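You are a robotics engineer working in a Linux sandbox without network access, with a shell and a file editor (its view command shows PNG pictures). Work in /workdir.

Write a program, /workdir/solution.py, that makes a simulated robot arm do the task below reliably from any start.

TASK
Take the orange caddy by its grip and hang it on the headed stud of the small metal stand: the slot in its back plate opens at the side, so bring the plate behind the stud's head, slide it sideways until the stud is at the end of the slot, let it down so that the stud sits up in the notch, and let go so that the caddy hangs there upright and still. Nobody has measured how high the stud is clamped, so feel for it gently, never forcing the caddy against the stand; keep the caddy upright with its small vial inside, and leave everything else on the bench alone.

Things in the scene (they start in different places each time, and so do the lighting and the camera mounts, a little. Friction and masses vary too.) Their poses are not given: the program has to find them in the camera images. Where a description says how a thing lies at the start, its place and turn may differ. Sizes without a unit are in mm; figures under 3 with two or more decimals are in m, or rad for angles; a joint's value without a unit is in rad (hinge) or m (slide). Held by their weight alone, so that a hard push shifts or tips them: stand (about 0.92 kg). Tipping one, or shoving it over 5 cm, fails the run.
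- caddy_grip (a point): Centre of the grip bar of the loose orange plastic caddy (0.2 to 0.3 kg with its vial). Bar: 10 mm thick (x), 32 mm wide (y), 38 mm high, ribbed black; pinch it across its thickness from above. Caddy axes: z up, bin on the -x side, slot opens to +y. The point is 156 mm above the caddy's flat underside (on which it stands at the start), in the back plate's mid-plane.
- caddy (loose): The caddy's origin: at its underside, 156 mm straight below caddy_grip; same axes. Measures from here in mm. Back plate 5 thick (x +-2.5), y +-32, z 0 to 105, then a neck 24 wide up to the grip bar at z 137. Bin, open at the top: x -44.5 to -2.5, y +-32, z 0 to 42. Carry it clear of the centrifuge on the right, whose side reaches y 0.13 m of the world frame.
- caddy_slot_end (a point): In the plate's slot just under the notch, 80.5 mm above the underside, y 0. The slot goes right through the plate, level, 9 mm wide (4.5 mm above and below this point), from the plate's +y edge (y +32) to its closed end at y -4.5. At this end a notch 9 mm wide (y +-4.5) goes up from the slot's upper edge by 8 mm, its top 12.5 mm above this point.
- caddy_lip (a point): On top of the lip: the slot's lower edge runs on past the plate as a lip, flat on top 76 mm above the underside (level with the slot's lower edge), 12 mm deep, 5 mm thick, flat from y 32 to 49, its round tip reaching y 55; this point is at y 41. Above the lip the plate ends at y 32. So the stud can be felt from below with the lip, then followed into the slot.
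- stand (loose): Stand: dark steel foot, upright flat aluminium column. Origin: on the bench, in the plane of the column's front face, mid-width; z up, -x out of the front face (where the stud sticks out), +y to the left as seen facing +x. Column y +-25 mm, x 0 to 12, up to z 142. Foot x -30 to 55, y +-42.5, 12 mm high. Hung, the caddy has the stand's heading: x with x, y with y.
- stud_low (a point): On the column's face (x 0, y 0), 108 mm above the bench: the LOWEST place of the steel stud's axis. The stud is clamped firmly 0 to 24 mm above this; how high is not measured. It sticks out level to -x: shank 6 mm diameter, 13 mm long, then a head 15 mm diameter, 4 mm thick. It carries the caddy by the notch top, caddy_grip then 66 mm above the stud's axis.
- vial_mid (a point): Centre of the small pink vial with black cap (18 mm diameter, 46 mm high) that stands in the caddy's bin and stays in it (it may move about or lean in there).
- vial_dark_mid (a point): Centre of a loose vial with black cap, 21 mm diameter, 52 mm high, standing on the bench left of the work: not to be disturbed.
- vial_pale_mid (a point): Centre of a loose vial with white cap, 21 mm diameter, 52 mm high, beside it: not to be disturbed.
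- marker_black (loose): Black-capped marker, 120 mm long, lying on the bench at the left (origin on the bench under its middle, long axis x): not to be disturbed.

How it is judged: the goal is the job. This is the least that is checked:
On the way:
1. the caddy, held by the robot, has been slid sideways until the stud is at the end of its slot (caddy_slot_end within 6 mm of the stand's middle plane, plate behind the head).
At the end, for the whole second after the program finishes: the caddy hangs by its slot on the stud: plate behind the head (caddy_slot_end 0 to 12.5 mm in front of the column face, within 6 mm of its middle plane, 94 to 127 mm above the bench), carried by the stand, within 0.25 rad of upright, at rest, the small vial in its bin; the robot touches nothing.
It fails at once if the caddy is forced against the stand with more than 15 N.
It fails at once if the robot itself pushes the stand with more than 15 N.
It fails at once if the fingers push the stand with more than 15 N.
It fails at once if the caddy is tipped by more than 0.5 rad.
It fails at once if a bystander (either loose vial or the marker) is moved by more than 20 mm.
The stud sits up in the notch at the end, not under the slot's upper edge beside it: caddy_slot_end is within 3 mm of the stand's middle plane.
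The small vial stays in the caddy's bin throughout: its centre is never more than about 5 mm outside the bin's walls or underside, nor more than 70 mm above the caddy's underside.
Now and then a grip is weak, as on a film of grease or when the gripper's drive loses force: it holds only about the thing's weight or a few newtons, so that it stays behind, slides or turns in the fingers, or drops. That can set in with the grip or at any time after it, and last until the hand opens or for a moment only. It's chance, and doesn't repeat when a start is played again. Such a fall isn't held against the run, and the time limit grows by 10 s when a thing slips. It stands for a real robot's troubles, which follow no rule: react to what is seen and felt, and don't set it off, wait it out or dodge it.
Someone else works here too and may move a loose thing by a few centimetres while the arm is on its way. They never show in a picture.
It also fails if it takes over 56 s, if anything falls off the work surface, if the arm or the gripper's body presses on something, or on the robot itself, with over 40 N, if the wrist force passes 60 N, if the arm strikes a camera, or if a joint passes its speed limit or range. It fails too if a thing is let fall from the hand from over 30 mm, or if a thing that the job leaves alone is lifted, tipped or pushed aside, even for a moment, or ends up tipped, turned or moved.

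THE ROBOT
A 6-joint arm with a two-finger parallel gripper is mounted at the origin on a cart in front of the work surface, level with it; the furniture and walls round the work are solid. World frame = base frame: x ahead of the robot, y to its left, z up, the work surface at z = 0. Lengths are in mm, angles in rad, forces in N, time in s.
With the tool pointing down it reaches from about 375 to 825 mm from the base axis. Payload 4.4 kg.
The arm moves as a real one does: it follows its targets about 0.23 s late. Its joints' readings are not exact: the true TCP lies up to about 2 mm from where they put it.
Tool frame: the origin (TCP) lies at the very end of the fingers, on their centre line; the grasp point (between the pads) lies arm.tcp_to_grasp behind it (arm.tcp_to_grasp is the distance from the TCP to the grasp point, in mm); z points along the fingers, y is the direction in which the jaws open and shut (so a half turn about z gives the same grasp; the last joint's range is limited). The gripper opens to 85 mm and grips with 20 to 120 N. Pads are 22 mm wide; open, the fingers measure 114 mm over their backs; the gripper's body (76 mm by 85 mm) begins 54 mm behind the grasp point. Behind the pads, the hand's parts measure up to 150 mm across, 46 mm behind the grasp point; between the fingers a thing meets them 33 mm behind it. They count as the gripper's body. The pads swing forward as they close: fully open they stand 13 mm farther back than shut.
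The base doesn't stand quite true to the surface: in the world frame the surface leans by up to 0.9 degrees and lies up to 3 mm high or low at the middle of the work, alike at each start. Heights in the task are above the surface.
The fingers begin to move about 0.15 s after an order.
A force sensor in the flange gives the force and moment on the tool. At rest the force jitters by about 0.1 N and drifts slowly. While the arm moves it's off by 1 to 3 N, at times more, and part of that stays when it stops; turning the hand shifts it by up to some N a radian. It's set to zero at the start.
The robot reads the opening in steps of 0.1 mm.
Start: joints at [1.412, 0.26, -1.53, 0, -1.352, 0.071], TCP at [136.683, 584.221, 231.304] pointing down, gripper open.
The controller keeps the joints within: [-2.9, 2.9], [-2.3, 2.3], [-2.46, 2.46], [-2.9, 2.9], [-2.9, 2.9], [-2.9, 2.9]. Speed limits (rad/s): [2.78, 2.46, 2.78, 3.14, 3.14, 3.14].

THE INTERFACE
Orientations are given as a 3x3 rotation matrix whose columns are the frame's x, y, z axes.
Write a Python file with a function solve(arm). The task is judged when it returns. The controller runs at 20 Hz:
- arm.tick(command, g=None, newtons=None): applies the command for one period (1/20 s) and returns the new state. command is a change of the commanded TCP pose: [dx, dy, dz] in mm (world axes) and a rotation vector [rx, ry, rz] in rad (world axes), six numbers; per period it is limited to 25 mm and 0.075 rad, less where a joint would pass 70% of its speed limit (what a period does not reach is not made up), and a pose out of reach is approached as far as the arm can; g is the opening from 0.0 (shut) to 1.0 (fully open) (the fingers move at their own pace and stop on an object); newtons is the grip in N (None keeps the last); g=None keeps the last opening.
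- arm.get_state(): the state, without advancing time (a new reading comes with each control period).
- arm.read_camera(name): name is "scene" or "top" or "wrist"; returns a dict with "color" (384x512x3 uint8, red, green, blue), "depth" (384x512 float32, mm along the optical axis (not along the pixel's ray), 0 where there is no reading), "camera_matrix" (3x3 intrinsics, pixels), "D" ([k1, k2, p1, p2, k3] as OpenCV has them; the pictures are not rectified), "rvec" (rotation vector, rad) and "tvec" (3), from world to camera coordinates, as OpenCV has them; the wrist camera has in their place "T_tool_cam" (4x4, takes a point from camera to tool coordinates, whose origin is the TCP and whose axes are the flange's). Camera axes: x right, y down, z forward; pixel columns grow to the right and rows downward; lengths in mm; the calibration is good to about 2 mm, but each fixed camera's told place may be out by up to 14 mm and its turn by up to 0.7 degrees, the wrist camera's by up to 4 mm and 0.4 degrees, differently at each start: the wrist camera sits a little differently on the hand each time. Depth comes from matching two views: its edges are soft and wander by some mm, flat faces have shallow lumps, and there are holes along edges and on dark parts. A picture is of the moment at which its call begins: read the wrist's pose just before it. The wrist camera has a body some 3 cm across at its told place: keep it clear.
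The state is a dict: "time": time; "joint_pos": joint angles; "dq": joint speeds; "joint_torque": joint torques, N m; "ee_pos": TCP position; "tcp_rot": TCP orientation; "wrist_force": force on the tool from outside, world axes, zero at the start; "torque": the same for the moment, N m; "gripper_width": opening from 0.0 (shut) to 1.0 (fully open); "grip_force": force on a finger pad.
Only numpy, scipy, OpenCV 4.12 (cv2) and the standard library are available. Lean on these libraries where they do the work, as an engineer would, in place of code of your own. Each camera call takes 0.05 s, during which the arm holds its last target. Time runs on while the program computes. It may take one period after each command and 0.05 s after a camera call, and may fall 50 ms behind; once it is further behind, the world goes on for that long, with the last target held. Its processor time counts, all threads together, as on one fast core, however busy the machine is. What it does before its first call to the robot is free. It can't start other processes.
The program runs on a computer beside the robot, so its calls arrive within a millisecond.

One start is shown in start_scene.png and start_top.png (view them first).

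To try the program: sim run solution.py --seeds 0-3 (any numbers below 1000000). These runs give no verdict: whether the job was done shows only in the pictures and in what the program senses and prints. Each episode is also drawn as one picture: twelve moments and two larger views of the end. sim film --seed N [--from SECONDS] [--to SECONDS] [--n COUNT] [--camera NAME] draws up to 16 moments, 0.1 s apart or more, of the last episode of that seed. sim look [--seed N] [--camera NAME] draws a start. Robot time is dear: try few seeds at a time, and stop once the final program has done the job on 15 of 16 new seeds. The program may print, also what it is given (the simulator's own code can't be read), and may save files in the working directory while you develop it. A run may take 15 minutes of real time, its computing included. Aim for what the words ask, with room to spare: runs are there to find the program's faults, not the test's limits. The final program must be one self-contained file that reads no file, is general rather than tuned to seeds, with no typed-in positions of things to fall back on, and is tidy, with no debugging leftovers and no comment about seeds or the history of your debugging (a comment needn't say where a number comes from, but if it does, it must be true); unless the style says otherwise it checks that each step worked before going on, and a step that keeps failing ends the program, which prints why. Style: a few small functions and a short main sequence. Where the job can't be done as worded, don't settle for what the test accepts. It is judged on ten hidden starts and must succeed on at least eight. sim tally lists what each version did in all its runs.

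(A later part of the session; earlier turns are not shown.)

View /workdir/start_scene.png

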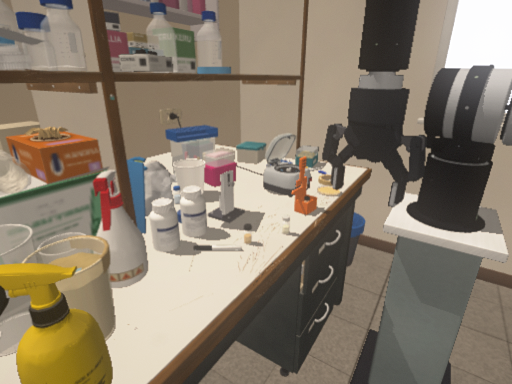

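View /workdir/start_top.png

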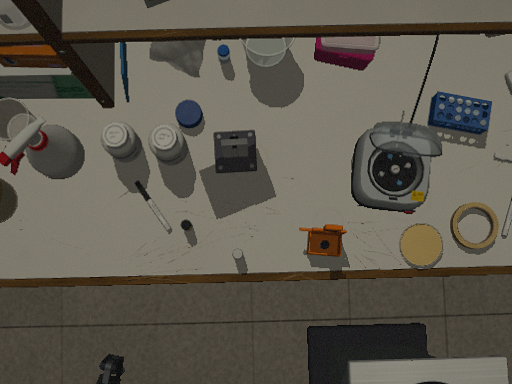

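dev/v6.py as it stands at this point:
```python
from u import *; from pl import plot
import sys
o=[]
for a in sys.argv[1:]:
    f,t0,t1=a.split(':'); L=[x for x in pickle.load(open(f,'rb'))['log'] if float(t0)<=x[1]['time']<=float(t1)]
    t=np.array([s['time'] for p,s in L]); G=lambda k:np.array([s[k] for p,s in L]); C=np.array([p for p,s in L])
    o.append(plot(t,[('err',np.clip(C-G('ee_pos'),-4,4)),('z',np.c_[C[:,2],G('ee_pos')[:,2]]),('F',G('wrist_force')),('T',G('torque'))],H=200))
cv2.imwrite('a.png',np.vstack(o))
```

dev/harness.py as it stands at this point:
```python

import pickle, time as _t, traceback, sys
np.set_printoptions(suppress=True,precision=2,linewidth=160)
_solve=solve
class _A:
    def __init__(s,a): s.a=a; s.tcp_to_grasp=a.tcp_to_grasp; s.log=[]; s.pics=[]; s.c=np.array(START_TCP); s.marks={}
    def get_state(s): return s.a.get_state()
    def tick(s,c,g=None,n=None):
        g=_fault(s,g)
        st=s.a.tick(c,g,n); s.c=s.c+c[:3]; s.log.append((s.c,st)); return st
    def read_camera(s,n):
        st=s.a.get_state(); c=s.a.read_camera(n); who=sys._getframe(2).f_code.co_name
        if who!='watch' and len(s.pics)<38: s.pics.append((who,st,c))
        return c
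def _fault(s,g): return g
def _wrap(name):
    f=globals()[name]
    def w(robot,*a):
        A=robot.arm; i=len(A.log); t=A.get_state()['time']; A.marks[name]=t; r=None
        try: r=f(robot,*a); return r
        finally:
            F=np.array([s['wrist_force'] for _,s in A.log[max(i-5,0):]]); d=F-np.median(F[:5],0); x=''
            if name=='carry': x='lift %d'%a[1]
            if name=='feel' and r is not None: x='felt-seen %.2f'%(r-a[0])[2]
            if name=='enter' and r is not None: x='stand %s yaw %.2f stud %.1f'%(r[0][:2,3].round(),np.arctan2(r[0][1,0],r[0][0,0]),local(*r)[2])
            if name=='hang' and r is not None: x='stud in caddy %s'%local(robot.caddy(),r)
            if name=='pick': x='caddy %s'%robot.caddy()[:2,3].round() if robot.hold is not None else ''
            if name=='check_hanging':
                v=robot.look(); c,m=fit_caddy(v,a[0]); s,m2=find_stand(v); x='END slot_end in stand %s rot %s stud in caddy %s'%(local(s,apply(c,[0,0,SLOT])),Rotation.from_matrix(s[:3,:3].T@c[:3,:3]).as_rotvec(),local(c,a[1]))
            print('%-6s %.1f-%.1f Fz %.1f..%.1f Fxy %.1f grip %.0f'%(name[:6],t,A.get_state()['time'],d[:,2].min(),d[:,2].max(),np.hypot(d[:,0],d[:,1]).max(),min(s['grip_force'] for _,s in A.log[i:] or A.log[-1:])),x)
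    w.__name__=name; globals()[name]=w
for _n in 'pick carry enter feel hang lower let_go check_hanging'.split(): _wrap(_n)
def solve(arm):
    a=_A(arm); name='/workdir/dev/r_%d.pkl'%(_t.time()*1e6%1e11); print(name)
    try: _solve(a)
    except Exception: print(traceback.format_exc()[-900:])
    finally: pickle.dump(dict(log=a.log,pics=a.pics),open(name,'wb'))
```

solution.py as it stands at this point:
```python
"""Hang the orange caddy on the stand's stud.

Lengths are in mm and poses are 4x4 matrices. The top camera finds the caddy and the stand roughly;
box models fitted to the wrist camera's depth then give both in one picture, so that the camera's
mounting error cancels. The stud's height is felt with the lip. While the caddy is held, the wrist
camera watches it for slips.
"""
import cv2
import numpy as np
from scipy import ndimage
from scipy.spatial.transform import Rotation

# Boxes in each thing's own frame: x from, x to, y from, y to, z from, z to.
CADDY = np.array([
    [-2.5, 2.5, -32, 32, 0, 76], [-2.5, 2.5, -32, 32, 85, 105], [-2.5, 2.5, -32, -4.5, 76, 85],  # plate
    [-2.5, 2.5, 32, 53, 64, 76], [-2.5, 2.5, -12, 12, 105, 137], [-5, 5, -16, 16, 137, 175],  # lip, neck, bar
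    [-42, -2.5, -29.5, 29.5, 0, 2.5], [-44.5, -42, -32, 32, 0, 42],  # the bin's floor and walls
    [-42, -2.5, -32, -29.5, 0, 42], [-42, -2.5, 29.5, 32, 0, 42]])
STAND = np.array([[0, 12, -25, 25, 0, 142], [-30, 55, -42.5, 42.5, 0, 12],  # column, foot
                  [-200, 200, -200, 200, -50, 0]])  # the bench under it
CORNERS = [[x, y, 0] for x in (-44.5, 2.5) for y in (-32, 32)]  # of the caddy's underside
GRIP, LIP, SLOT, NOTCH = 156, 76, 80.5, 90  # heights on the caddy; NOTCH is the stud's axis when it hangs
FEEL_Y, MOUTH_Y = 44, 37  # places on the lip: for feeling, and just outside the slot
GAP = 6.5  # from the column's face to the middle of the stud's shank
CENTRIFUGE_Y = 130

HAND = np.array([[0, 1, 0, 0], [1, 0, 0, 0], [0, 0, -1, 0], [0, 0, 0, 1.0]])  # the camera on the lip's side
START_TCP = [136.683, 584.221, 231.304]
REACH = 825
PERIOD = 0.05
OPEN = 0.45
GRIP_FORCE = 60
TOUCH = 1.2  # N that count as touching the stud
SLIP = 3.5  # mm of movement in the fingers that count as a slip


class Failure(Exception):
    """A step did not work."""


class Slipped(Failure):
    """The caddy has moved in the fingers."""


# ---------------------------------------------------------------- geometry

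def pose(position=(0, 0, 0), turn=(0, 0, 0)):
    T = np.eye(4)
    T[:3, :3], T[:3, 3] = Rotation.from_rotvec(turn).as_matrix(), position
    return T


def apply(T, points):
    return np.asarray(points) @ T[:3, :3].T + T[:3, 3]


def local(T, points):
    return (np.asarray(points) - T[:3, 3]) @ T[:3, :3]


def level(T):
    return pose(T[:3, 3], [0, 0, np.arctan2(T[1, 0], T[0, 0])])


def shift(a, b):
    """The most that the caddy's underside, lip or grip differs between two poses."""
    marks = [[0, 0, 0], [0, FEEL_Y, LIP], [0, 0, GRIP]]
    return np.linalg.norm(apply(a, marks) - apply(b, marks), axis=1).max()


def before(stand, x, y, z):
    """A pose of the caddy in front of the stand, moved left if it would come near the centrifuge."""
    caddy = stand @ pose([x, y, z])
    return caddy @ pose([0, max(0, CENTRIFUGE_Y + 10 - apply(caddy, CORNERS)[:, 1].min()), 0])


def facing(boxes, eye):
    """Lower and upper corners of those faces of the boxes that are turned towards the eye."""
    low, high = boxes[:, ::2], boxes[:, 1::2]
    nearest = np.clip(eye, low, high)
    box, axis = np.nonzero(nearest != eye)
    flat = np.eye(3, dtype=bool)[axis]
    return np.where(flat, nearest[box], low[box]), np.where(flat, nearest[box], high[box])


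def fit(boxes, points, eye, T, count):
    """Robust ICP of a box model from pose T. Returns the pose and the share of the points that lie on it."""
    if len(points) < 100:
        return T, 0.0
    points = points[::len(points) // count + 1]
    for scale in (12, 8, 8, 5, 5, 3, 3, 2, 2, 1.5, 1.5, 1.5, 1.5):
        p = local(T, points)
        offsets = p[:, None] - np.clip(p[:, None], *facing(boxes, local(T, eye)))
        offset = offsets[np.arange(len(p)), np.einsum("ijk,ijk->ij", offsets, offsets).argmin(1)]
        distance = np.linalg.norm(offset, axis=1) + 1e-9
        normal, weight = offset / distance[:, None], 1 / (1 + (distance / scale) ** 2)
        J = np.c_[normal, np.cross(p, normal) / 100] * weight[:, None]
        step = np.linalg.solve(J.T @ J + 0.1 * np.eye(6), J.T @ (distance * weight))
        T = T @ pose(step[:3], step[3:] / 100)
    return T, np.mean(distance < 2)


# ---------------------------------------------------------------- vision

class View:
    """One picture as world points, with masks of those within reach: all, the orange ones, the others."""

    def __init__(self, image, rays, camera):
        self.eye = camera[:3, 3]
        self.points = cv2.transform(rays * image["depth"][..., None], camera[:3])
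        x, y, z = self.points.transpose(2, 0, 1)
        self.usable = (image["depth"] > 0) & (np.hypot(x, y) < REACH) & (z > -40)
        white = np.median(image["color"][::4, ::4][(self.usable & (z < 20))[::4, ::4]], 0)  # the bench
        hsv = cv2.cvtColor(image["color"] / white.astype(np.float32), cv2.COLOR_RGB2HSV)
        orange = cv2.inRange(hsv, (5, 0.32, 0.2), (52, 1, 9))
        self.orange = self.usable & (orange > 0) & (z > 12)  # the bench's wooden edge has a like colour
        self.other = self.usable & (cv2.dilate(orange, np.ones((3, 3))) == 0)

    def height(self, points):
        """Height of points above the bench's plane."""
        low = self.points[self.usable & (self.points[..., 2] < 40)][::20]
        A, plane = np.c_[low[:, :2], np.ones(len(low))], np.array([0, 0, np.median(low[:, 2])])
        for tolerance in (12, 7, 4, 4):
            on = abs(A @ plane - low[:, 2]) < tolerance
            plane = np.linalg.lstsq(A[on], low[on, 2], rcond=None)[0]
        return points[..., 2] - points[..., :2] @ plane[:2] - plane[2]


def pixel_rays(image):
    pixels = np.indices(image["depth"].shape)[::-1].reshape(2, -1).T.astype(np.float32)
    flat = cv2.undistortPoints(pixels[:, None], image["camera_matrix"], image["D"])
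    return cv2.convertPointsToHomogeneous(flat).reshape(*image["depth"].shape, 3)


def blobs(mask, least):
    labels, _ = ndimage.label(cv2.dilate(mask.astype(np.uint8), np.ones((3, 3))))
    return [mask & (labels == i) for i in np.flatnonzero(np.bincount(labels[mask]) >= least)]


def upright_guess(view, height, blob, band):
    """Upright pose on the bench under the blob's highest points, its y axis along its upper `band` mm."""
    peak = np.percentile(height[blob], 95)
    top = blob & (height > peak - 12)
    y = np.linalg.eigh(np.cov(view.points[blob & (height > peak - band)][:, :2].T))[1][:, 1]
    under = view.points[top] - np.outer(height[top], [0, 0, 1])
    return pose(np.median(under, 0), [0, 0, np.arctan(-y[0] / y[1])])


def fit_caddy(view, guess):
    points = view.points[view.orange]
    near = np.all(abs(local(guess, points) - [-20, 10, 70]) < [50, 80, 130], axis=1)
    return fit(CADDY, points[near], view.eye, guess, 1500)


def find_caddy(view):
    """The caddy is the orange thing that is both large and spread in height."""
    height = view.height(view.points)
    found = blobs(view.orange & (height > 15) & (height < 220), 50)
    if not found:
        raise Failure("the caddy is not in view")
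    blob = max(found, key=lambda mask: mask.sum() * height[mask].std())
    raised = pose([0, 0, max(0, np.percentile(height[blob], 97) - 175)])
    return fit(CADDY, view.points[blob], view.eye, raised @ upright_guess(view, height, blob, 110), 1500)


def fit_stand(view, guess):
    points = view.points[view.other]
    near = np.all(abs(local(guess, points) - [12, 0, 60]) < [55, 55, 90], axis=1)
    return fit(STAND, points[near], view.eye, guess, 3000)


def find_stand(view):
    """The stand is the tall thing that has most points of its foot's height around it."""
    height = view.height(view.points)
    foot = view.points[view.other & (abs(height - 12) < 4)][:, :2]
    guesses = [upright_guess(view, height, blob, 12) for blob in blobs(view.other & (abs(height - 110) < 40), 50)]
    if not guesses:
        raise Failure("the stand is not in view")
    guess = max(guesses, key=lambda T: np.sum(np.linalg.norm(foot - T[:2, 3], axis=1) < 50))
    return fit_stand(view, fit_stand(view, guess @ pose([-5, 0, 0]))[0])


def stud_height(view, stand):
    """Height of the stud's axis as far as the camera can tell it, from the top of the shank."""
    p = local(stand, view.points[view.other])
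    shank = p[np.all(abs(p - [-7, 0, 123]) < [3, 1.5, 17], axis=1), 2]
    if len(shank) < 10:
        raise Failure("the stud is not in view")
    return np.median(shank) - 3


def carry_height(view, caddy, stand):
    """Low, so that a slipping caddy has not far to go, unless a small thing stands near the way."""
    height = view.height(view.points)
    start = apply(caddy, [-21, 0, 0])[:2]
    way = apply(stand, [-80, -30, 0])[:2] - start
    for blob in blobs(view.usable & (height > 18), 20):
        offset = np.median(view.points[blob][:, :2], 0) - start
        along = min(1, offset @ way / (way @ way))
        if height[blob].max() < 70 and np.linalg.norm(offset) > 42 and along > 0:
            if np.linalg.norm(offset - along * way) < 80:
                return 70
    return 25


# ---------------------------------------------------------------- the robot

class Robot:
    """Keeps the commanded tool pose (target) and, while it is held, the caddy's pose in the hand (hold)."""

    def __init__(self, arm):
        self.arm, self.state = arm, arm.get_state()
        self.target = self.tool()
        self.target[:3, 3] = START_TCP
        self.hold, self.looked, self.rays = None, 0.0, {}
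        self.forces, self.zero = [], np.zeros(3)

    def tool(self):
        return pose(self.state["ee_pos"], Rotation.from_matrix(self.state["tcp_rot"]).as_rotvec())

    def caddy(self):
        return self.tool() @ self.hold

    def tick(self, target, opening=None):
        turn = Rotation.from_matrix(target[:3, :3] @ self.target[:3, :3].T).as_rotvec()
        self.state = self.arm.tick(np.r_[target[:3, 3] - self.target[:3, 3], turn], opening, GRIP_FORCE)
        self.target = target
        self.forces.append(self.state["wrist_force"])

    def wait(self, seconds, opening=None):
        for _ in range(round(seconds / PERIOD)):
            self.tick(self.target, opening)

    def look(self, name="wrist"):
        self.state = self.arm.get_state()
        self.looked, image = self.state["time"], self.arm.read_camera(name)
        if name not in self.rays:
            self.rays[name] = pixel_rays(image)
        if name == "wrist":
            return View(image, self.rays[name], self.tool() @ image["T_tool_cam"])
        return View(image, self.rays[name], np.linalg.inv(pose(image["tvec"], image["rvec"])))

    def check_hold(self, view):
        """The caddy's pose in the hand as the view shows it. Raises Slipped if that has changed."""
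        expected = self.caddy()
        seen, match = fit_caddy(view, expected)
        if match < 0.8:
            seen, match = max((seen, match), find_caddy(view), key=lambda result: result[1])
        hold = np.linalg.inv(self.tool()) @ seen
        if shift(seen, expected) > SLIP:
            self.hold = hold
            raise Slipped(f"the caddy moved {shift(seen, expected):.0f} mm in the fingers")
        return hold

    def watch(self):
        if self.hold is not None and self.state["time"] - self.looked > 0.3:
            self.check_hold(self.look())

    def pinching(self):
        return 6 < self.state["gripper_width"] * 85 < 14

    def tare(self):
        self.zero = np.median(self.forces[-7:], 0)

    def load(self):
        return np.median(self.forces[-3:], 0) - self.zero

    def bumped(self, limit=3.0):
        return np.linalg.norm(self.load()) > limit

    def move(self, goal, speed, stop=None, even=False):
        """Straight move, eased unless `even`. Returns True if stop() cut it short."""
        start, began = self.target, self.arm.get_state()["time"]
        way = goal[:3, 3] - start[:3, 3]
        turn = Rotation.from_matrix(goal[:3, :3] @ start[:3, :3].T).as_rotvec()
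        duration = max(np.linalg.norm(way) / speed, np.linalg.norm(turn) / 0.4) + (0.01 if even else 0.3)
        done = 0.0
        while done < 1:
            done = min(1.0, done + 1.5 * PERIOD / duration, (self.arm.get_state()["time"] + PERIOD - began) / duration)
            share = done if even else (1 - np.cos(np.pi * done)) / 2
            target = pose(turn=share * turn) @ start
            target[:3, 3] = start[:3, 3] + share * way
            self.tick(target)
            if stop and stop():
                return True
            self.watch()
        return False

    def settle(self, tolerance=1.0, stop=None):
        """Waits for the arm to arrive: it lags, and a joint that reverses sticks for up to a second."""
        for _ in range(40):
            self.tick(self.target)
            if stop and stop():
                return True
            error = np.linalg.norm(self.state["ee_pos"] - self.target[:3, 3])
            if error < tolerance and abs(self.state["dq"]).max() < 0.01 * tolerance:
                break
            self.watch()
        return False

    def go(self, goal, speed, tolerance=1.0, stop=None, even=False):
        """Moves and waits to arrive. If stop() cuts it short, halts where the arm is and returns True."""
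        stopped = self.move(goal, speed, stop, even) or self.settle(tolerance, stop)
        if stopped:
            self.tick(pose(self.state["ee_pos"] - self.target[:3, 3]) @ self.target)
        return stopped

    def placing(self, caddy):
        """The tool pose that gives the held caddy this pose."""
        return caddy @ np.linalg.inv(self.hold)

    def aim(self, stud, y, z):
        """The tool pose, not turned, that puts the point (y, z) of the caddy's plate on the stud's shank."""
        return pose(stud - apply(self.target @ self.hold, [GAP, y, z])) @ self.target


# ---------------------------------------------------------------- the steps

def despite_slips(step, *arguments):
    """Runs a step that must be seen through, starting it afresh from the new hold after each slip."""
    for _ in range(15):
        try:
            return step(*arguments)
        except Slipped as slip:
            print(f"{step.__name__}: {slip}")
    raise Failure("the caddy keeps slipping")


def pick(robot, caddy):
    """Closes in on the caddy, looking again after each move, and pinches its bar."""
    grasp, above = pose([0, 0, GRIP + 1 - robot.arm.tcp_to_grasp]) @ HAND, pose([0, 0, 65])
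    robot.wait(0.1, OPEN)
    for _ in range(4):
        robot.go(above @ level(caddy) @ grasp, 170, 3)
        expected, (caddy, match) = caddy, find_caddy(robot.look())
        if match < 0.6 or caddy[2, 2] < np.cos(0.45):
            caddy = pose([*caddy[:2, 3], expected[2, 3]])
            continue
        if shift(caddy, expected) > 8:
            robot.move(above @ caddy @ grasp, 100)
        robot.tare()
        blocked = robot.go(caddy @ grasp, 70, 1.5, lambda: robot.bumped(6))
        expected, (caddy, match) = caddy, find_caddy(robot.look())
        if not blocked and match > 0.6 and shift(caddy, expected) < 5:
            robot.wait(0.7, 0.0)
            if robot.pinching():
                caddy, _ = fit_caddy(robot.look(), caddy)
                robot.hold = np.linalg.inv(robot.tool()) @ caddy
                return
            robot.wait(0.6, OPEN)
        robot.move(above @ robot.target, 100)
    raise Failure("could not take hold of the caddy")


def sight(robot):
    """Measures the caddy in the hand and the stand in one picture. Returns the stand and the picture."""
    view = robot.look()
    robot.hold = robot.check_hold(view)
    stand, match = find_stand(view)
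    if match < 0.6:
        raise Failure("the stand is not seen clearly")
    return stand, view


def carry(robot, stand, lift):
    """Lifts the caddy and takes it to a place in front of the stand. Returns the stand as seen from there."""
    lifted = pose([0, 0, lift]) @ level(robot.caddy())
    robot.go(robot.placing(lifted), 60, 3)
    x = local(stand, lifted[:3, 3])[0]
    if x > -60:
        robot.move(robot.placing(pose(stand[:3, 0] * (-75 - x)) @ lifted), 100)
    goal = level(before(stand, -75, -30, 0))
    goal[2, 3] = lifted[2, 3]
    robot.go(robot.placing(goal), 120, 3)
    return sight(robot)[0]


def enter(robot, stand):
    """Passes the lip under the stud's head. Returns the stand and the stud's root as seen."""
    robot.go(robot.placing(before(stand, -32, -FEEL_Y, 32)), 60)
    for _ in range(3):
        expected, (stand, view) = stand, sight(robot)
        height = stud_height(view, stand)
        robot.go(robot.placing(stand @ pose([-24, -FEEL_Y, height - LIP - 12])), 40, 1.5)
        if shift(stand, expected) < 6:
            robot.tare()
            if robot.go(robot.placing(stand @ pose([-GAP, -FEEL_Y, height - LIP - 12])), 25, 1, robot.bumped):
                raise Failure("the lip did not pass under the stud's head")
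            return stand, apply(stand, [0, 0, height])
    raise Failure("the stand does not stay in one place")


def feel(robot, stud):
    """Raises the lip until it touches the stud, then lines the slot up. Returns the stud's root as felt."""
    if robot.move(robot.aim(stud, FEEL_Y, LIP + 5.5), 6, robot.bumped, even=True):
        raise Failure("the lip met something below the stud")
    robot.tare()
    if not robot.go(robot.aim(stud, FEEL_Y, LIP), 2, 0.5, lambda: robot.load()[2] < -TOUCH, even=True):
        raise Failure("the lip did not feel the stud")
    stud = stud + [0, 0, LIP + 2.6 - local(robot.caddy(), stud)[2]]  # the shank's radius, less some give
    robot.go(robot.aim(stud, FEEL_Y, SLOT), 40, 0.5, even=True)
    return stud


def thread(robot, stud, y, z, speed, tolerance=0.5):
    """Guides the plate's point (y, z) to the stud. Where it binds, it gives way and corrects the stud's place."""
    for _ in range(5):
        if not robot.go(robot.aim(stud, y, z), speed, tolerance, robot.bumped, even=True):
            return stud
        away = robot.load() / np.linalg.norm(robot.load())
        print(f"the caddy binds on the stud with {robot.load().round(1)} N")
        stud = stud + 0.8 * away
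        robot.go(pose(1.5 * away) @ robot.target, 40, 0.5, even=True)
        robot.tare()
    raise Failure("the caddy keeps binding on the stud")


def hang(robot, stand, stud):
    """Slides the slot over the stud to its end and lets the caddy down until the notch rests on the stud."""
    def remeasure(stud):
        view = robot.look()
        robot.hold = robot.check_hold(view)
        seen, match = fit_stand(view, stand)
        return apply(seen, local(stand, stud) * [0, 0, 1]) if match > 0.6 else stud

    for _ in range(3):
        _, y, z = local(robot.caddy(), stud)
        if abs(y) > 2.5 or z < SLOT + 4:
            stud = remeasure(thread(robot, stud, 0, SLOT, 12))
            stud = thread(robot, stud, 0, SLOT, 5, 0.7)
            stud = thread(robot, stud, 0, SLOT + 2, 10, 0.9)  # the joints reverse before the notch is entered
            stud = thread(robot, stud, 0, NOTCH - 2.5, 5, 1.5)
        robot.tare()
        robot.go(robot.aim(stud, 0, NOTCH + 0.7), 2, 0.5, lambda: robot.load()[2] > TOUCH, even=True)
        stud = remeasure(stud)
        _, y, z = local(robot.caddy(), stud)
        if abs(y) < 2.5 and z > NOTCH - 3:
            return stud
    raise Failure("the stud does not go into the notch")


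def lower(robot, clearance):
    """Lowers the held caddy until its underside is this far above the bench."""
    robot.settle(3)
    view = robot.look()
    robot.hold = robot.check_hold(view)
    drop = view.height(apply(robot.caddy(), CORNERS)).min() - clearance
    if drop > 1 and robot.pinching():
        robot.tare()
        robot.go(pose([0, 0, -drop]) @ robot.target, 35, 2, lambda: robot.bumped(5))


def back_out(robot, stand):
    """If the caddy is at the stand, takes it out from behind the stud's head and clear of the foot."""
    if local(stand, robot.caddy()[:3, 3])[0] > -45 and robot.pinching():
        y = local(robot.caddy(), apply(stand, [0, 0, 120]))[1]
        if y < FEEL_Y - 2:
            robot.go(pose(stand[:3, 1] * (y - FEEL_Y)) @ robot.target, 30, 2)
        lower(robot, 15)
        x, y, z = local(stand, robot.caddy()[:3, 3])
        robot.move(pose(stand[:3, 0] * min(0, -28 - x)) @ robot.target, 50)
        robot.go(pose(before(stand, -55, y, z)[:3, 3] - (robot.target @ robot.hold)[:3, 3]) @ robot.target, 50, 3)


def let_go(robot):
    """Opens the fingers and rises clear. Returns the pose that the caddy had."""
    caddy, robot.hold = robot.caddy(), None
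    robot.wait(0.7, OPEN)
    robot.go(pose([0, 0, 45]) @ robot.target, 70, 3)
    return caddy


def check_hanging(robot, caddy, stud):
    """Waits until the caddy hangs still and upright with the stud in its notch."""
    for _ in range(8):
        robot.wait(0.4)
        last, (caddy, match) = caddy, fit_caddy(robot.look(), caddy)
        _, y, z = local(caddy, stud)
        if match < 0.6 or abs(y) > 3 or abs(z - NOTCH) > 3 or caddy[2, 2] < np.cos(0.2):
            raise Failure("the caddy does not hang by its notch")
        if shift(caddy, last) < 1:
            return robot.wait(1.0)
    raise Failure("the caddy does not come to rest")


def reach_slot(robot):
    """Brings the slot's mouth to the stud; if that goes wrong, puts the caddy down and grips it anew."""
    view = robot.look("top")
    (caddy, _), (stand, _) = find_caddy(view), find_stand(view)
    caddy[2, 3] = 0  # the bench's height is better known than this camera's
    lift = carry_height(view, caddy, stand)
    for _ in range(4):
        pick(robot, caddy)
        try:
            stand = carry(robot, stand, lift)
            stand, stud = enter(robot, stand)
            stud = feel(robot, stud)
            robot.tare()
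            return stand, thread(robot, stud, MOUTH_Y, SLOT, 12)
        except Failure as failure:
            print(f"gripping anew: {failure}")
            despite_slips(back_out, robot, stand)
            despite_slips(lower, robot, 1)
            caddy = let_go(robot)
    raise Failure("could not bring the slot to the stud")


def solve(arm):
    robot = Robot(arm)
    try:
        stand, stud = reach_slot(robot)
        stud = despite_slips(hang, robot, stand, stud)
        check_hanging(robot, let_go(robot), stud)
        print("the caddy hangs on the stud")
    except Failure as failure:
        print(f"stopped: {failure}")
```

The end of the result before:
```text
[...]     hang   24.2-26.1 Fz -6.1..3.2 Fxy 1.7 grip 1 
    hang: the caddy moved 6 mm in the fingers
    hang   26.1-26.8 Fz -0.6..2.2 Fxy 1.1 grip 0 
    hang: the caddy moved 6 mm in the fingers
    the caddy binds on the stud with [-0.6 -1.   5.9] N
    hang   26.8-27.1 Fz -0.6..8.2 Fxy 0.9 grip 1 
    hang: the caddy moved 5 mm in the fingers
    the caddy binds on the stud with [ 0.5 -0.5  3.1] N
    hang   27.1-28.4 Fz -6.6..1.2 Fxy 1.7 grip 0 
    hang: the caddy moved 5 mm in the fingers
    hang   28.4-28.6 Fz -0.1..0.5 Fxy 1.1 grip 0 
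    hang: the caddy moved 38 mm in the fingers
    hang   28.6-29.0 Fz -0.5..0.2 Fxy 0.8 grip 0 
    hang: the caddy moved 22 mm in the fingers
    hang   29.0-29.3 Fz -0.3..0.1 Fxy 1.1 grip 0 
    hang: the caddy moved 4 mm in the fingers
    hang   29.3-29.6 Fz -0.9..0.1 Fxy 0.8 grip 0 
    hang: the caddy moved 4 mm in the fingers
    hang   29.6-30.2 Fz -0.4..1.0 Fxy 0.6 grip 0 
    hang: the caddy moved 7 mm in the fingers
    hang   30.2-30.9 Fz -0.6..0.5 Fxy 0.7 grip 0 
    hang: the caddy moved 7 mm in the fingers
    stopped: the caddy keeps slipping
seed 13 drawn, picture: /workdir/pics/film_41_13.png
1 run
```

```bash
cd /workdir/dev; python3 v6.py r_14724658697.pkl:4.5:10 r_14724658697.pkl:14.5:20; cd ..; sim film --seed 10 --from 15 --to 21 --n 16 --camera wrist; sim film --seed 13 --from 19.5 --to 30 --n 16 --camera wrist
```

View /workdir/dev/a.png

```text
picture: /workdir/pics/part_1_10.png
picture: /workdir/pics/part_2_13.png
```

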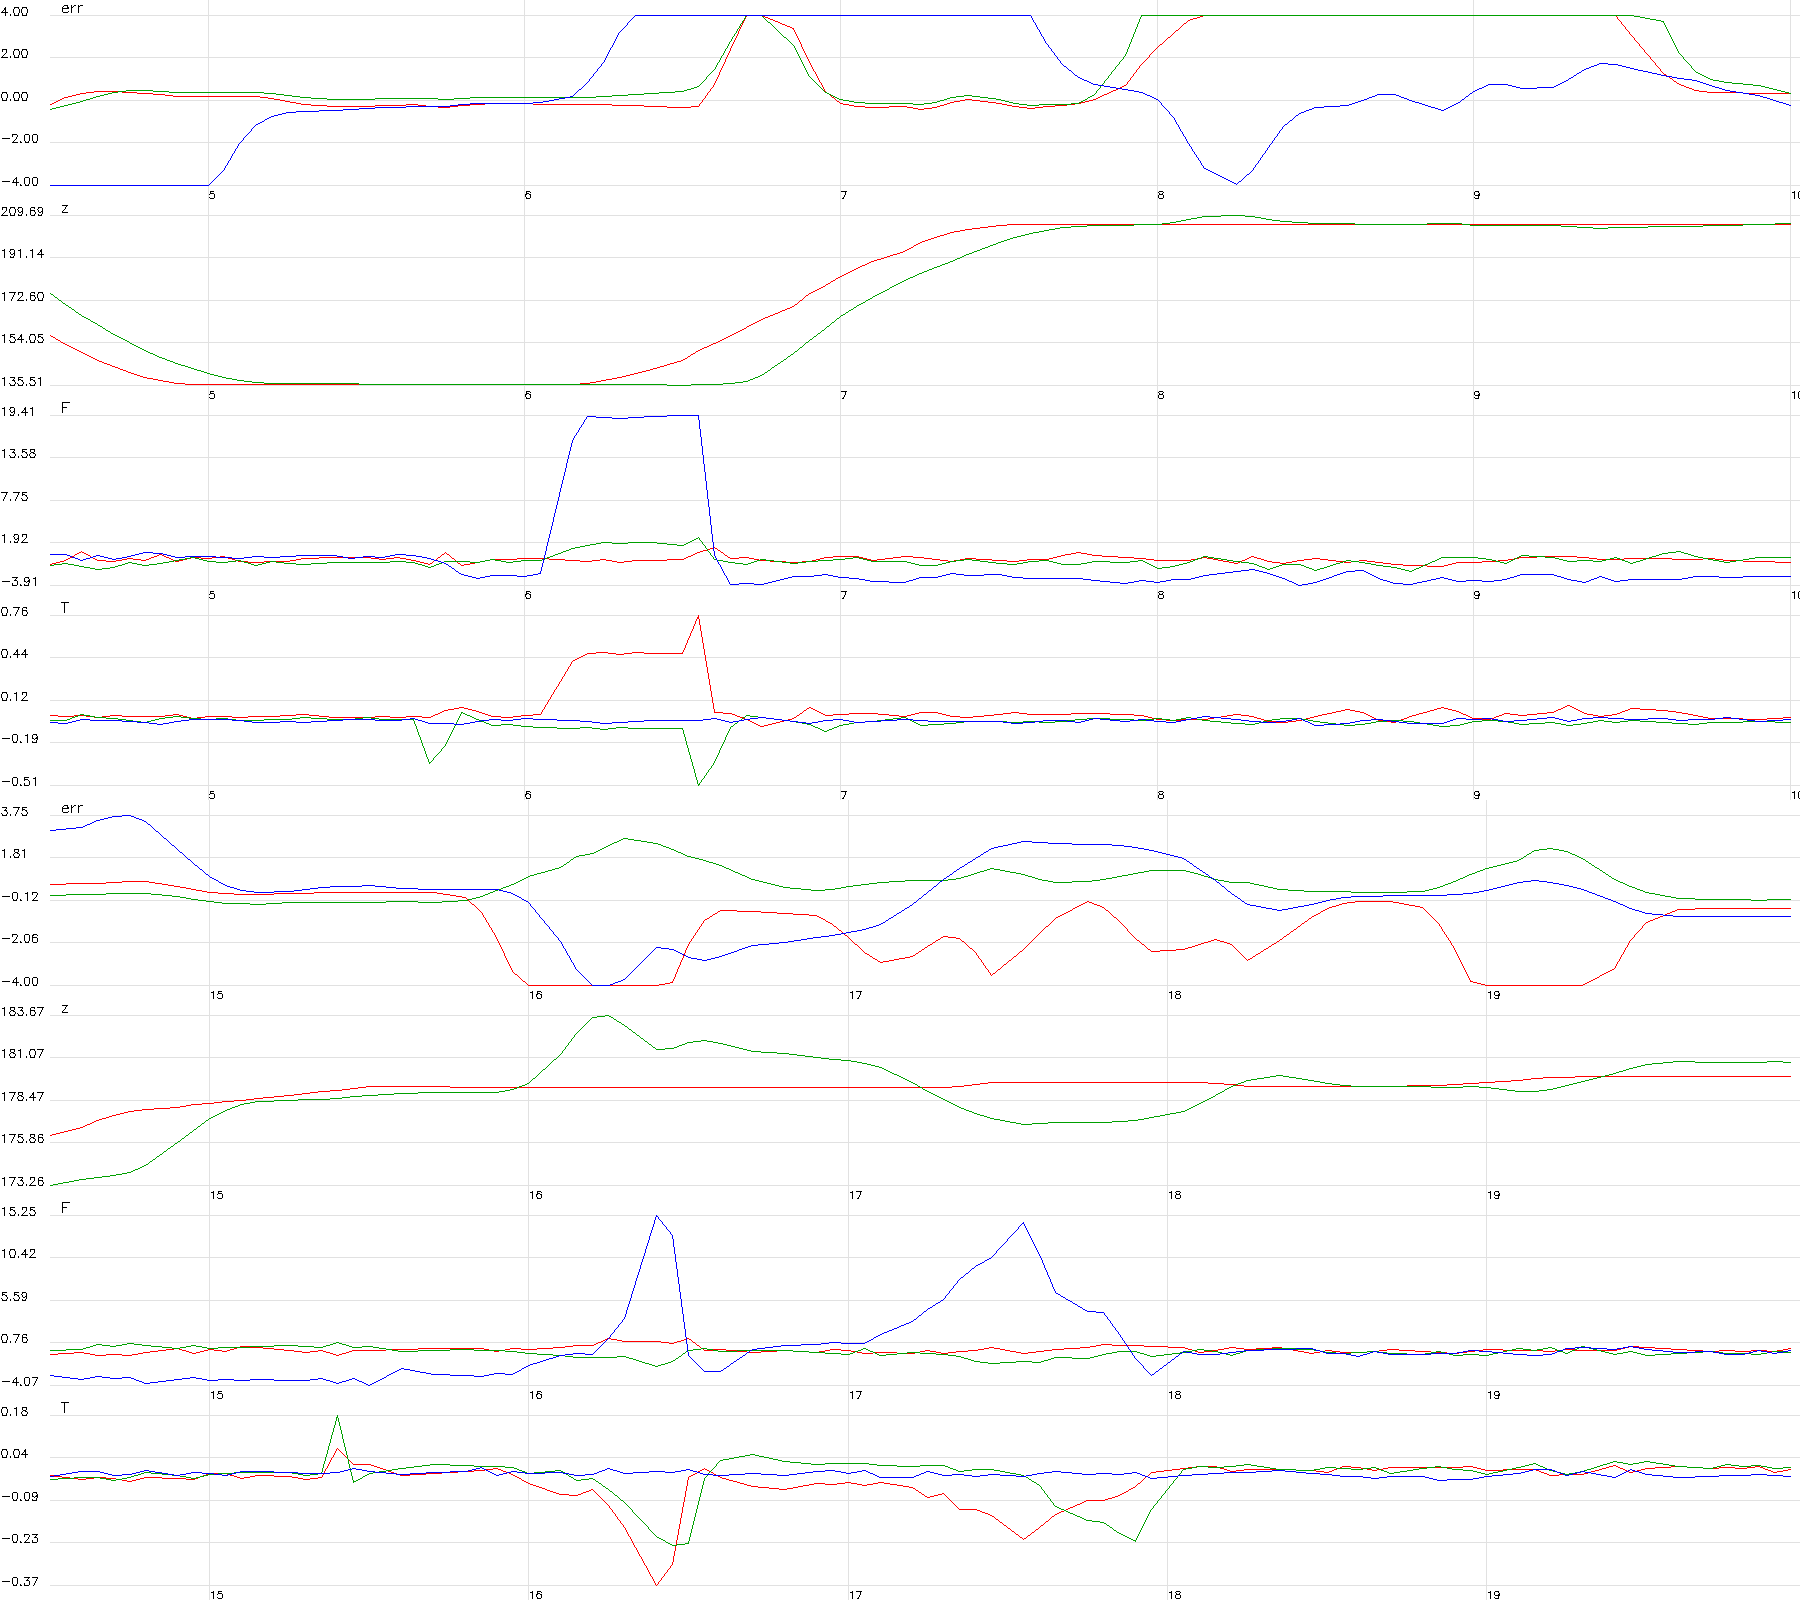

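View /workdir/pics/part_1_10.png

View /workdir/pics/part_2_13.png

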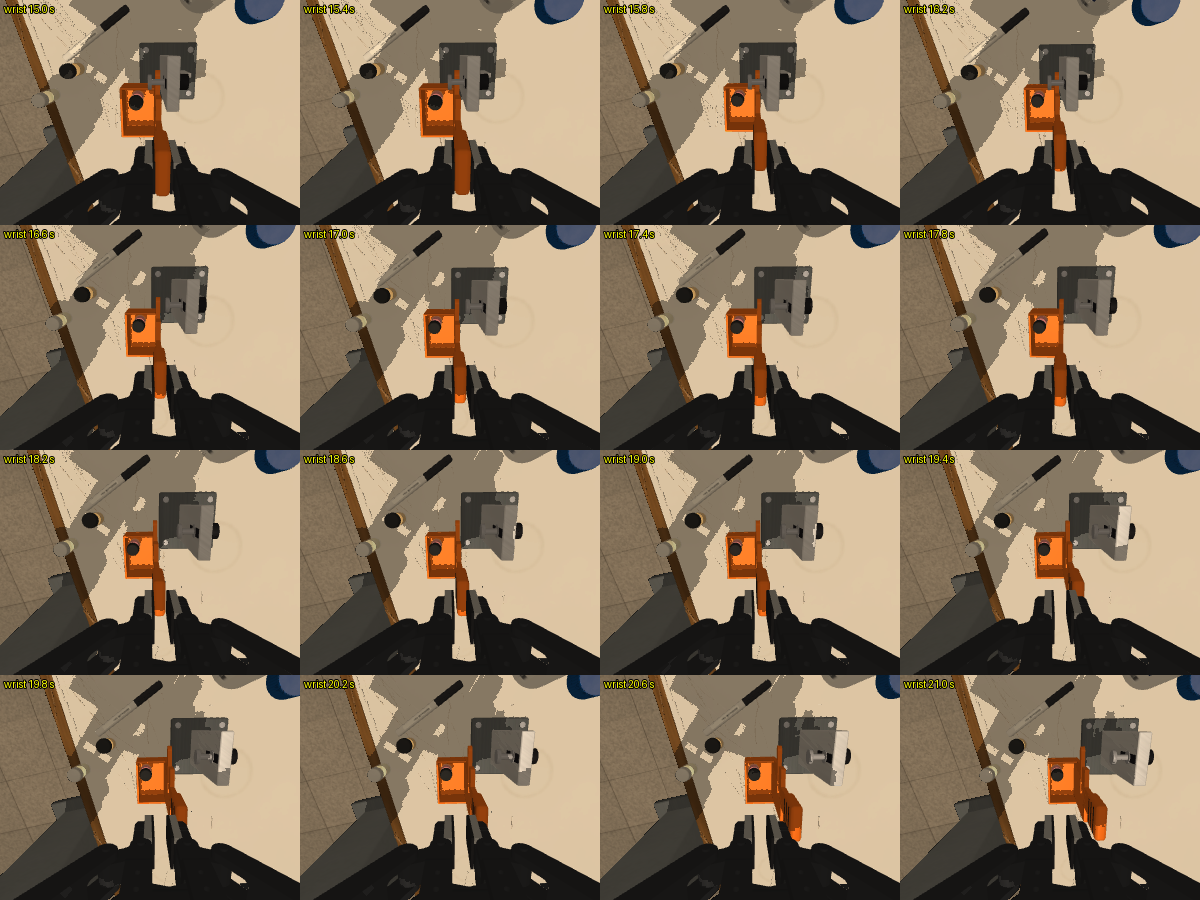

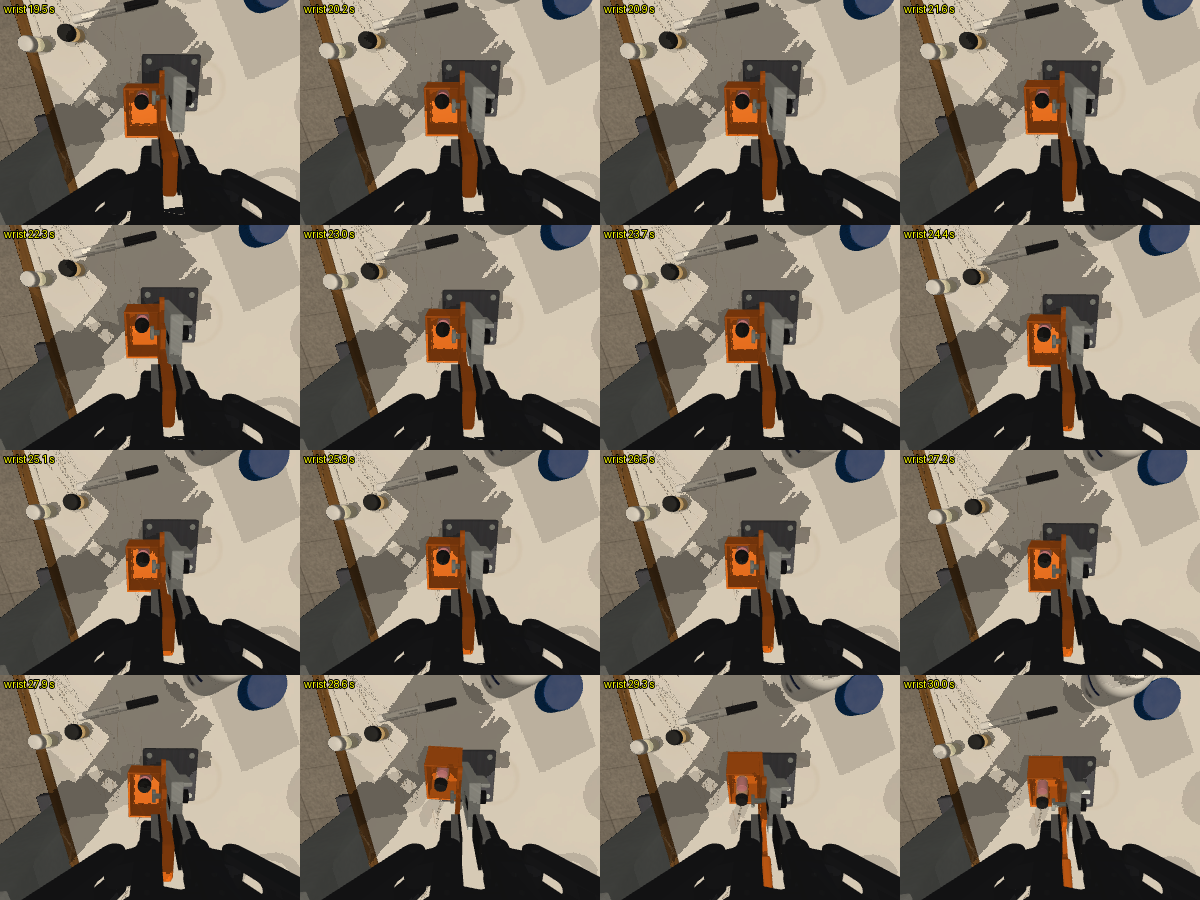

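```bash
cd /workdir; python3 - <<'E'
t=open('solution.py').read()
def rep(a,b):
    global t
    assert t.count(a)==1,a
    t=t.replace(a,b)
rep('''    def pinching(self):
        return 6 < self.state["gripper_width"] * 85 < 14
''','''    def holding(self):
        """Whether the fingers stand a bar's thickness apart with the bar between them."""
        x, y, z = local(self.caddy(), self.state["ee_pos"])
        return 6 < self.state["gripper_width"] * 85 < 14 and abs(x) < 8 and abs(y) < 24 and z < 173
''')
rep('''            robot.wait(0.7, 0.0)
            if robot.pinching():
                caddy, _ = fit_caddy(robot.look(), caddy)
                robot.hold = np.linalg.inv(robot.tool()) @ caddy
                return
            robot.wait(0.6, OPEN)
''','''            robot.tick(pose([0, 0, 1]) @ robot.target)  # so that the arm does not creep on down
            robot.wait(0.65, 0.0)
            caddy, _ = fit_caddy(robot.look(), caddy)
            robot.hold = np.linalg.inv(robot.tool()) @ caddy
            if robot.holding():
                return
            robot.hold = None
            robot.wait(0.6, OPEN)
''')
rep('''    robot.go(robot.aim(stud, FEEL_Y, SLOT), 40, 0.5, even=True)
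    return stud
''','''    robot.go(robot.aim(stud, FEEL_Y, SLOT), 40, 0.5, even=True)
    robot.tare()
    return thread(robot, stud, MOUTH_Y, SLOT, 12)
''')
rep('''then lines the slot up. Returns the stud's root as felt."""''','''then brings the slot's mouth to it. Returns the stud as felt."""''')
rep('''        if abs(y) > 2.5 or z < SLOT + 4:
''','''        if abs(y) > 2.5 or z < SLOT + 4:
            if not robot.holding() or (y > 32 and abs(z - SLOT) > 2):
                raise Failure("the caddy slipped before the stud was at the slot's end")
''')
a=t.index("def lower("); b=t.index("def let_go")
t=t[:a]+'''def clearance(robot):
    """Height of the held caddy's lowest corner above the bench."""
    robot.settle(3)
    view = robot.look()
    robot.hold = robot.check_hold(view)
    return view.height(apply(robot.caddy(), CORNERS)).min()


def lower(robot, height):
    drop = clearance(robot) - height
    if drop > 1 and robot.holding():
        robot.tare()
        robot.go(pose([0, 0, -drop]) @ robot.target, 35, 2, lambda: robot.bumped(5))


def put_down(robot, stand):
    """Stands the caddy on the bench, first taking it out from behind the stud's head and off the foot."""
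    def nudge(way):
        despite_slips(robot.go, pose(way) @ robot.target, 40, 2)

    rise = max(0, 18 - despite_slips(clearance, robot))
    if robot.holding() and local(stand, robot.caddy()[:3, 3])[0] > -45:
        aside = min(0, local(robot.caddy(), apply(stand, MID_STUD))[1] - FEEL_Y)
        nudge(stand[:3, 1] * aside + [0, 0, rise])
        despite_slips(lower, robot, 18)
        x, y, z = local(stand, robot.caddy()[:3, 3])
        out = stand[:3, 0] * min(0, -28 - x)
        farther = before(stand, -55, y, z)[:3, 3] - apply(stand, [x, y, z]) - out
        nudge(out)
        nudge(farther)
    despite_slips(lower, robot, 1)


'''+t[b:]
a=t.index("def reach_slot")
t=t[:a]+'''def survey(robot):
    """Rough poses of the caddy and the stand from the top camera, and the height to carry at."""
    view = robot.look("top")
    (caddy, _), (stand, _) = find_caddy(view), find_stand(view)
    caddy[2, 3] = 0  # it stands on the bench, whose height this camera may misjudge
    return caddy, stand, carry_height(view, caddy, stand)


def do_job(robot):
    caddy, stand, lift = survey(robot)
    for _ in range(4):
        pick(robot, caddy)
        try:
            stand = carry(robot, stand, lift)
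            stand, stud = enter(robot, stand)
            stud = feel(robot, stud)
            stud = despite_slips(hang, robot, stand, stud)
        except Failure as failure:
            x, y, _ = local(robot.caddy(), apply(stand, MID_STUD))
            if abs(x) < 15 and abs(y) < 33:  # on the stud already, so it cannot be put down
                raise
            print(f"gripping anew: {failure}")
            put_down(robot, stand)
            caddy = let_go(robot)
        else:
            return check_hanging(robot, let_go(robot), stud)
    raise Failure("every try to hang the caddy went wrong")


def solve(arm):
    try:
        do_job(Robot(arm))
        print("the caddy hangs on the stud")
    except Failure as failure:
        print(f"stopped: {failure}")
'''
rep("GAP = 6.5 ","MID_STUD = [0, 0, 120]  # the middle of the stud's range on the stand\nGAP = 6.5 ")
open('solution.py','w').write(t)
E
cd dev; rm r_*; sed -i 's/hang lower let_go/hang put_down let_go/' harness.py
cat > mk.sh <<'F'
cat ../solution.py harness.py > $1.py; cat >> $1.py <<E

_st={'done':False,'on':None}
def _fault(s,g):
    t=s.a.get_state()['time']
    if _st['done'] or '$2' not in s.marks or t<s.marks['$2']+$3: return g
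    if _st['on'] is None: _st['on']=t; print('FAULT',t)
    if g is not None and g>0.2: _st['done']=True; return g
    if t>_st['on']+$4: _st['done']=True; return 0.0
    return $5/85
E
F
sh mk.sh f1 feel 1.5 99 10.0; sh mk.sh f2 feel 1.5 0.25 10.0; sh mk.sh f3 hang 1.2 0.4 10.0; cd ..
sim run dev/f1.py --seeds 10; sim run dev/f2.py --seeds 17; sim run dev/f3.py --seeds 13
```

```text
seed 10: ran (50.2 s, 0.05 s of it while the program computed)
  peaks (forces smoothed over 0.04 s; joint_speed as a share of its limit): {'wrist_N': 9.8, 'joint_speed': 0.24}
  printed:
    /workdir/dev/r_14886203382.pkl
    pick   0.1-6.1 Fz -3.2..1.2 Fxy 1.8 grip 0 caddy [376. 231.]
    carry  6.1-9.9 Fz -1.1..1.4 Fxy 2.1 grip 60 lift 70
    enter  9.9-13.6 Fz -0.8..1.5 Fxy 1.4 grip 60 stand [505. 405.] yaw -0.22 stud 121.5
    FAULT 15.1
    feel   13.6-15.6 Fz -0.8..1.3 Fxy 1.0 grip 1 
    gripping anew: the caddy moved 29 mm in the fingers
    lower: the caddy moved 7 mm in the fingers
    go: the caddy moved 6 mm in the fingers
    go: the caddy moved 13 mm in the fingers
    go: the caddy moved 5 mm in the fingers
    go: the caddy moved 8 mm in the fingers
    go: the caddy moved 40 mm in the fingers
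    go: the caddy moved 6 mm in the fingers
    go: the caddy moved 4 mm in the fingers
    put_do 15.6-20.1 Fz -0.6..12.8 Fxy 2.0 grip 0 
    let_go 20.1-21.9 Fz -1.0..0.5 Fxy 1.2 grip 0 
    pick   21.9-25.2 Fz -2.3..1.4 Fxy 1.0 grip 0 caddy [443. 369.]
    carry  25.2-28.3 Fz -1.9..0.2 Fxy 1.3 grip 59 lift 70
    enter  28.3-32.0 Fz -0.9..0.8 Fxy 1.5 grip 59 stand [505. 405.] yaw -0.22 stud 121.7
    feel   32.0-38.0 Fz -3.9..1.0 Fxy 1.9 grip 59 felt-seen 0.27
    hang   38.0-45.0 Fz -0.9..2.9 Fxy 1.4 grip 59 stud in caddy [ 6.7   0.02 90.32]
    let_go 45.0-46.9 Fz -1.7..1.5 Fxy 0.8 grip 0 
    check_ 46.9-48.9 Fz -0.8..0.4 Fxy 0.7 grip 0 END slot_end in stand [ -6.47   0.11 112.06] rot [ 0.   -0.05  0.01] stud in caddy [ 6.9   0.05 89.96]
    the caddy hangs on the stud
seed 10 drawn, picture: /workdir/pics/film_42_10.png
1 run
seed 17: ran (53.05 s, 0.05 s of it while the program computed)
  peaks (forces smoothed over 0.04 s; joint_speed as a share of its limit): {'wrist_N': 21.84, 'joint_speed': 0.2}
  printed:
    /workdir/dev/r_14943048993.pkl
    pick   0.1-5.7 Fz -0.6..2.2 Fxy 1.5 grip 0 caddy [374. 321.]
    carry  5.7-8.3 Fz -5.0..0.2 Fxy 2.4 grip 59 lift 25
    enter  8.3-12.2 Fz -0.8..0.9 Fxy 1.5 grip 59 stand [601. 352.] yaw -0.11 stud 110.1
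    FAULT 13.7
    feel   12.2-14.1 Fz -1.3..2.1 Fxy 0.7 grip 0 
    gripping anew: the caddy moved 18 mm in the fingers
    go: the caddy moved 4 mm in the fingers
    go: the caddy moved 6 mm in the fingers
    go: the caddy moved 5 mm in the fingers
    go: the caddy moved 13 mm in the fingers
    go: the caddy moved 15 mm in the fingers
    put_do 14.1-21.9 Fz -2.3..23.6 Fxy 2.6 grip 0 
    let_go 21.9-23.8 Fz -0.3..3.0 Fxy 1.0 grip 0 
    pick   23.8-27.2 Fz -0.3..2.3 Fxy 3.3 grip 0 caddy [546. 318.]
    carry  27.2-29.6 Fz -5.1..0.1 Fxy 1.4 grip 59 lift 25
    enter  29.6-33.1 Fz -1.1..0.7 Fxy 1.2 grip 59 stand [601. 352.] yaw -0.11 stud 110.0
    feel   33.1-39.7 Fz -2.7..0.6 Fxy 1.4 grip 59 felt-seen 0.30
    hang   39.7-47.9 Fz -0.6..3.3 Fxy 1.6 grip 59 stud in caddy [ 6.73  0.04 90.25]
    let_go 47.9-49.8 Fz -1.3..2.7 Fxy 1.3 grip 0 
    check_ 49.8-51.7 Fz -1.1..0.3 Fxy 0.7 grip 0 END slot_end in stand [ -6.71   0.41 100.61] rot [ 0.01 -0.06  0.02] stud in caddy [ 7.02 -0.33 89.85]
    the caddy hangs on the stud
seed 17 drawn, picture: /workdir/pics/film_43_17.png
1 run
seed 13: ran (45.25 s)
  peaks (forces smoothed over 0.04 s; joint_speed as a share of its limit): {'wrist_N': 14.96, 'joint_speed': 0.15}; upsets: ['stand was moved 32 mm at 2.1 s']
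  printed:
    /workdir/dev/r_15008821760.pkl
    pick   0.1-5.8 Fz -1.3..15.0 Fxy 1.8 grip 0 caddy [442. 329.]
    carry  5.8-6.5 Fz -7.7..9.2 Fxy 3.0 grip 12 lift 25
    gripping anew: the caddy moved 14 mm in the fingers
    clearance: the caddy moved 8 mm in the fingers
    put_do 6.5-7.0 Fz -1.3..0.7 Fxy 1.2 grip 18 
    let_go 7.0-8.9 Fz -0.7..3.7 Fxy 1.4 grip 0 
    pick   8.9-12.3 Fz -0.8..13.8 Fxy 2.3 grip 0 caddy [443. 328.]
    carry  12.3-14.6 Fz -17.6..0.1 Fxy 5.1 grip 58 lift 25
    enter  14.6-18.5 Fz -0.8..1.3 Fxy 2.0 grip 58 stand [510. 366.] yaw -0.16 stud 109.6
    feel   18.5-25.6 Fz -7.3..0.8 Fxy 1.4 grip 58 felt-seen 1.06
    FAULT 26.85
    hang   25.6-27.4 Fz -0.8..3.3 Fxy 0.9 grip 1 
    hang: the caddy moved 4 mm in the fingers
    the caddy binds on the stud with [-0.3 -1.5  3.5] N
    the caddy binds on the stud with [ 0.1 -0.2 -3.1] N
    hang   27.4-40.1 Fz -7.6..5.2 Fxy 1.9 grip 1 stud in caddy [ 7.    0.39 90.45]
    let_go 40.1-42.0 Fz -1.1..2.3 Fxy 1.5 grip 0 
    check_ 42.0-44.0 Fz -0.5..0.3 Fxy 1.0 grip 0 END slot_end in stand [ -6.39  -0.33 100.39] rot [ 0.01 -0.05 -0.  ] stud in caddy [ 6.46  0.4  90.1 ]
    the caddy hangs on the stud
seed 13 drawn, picture: /workdir/pics/film_44_13.png
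1 run
```

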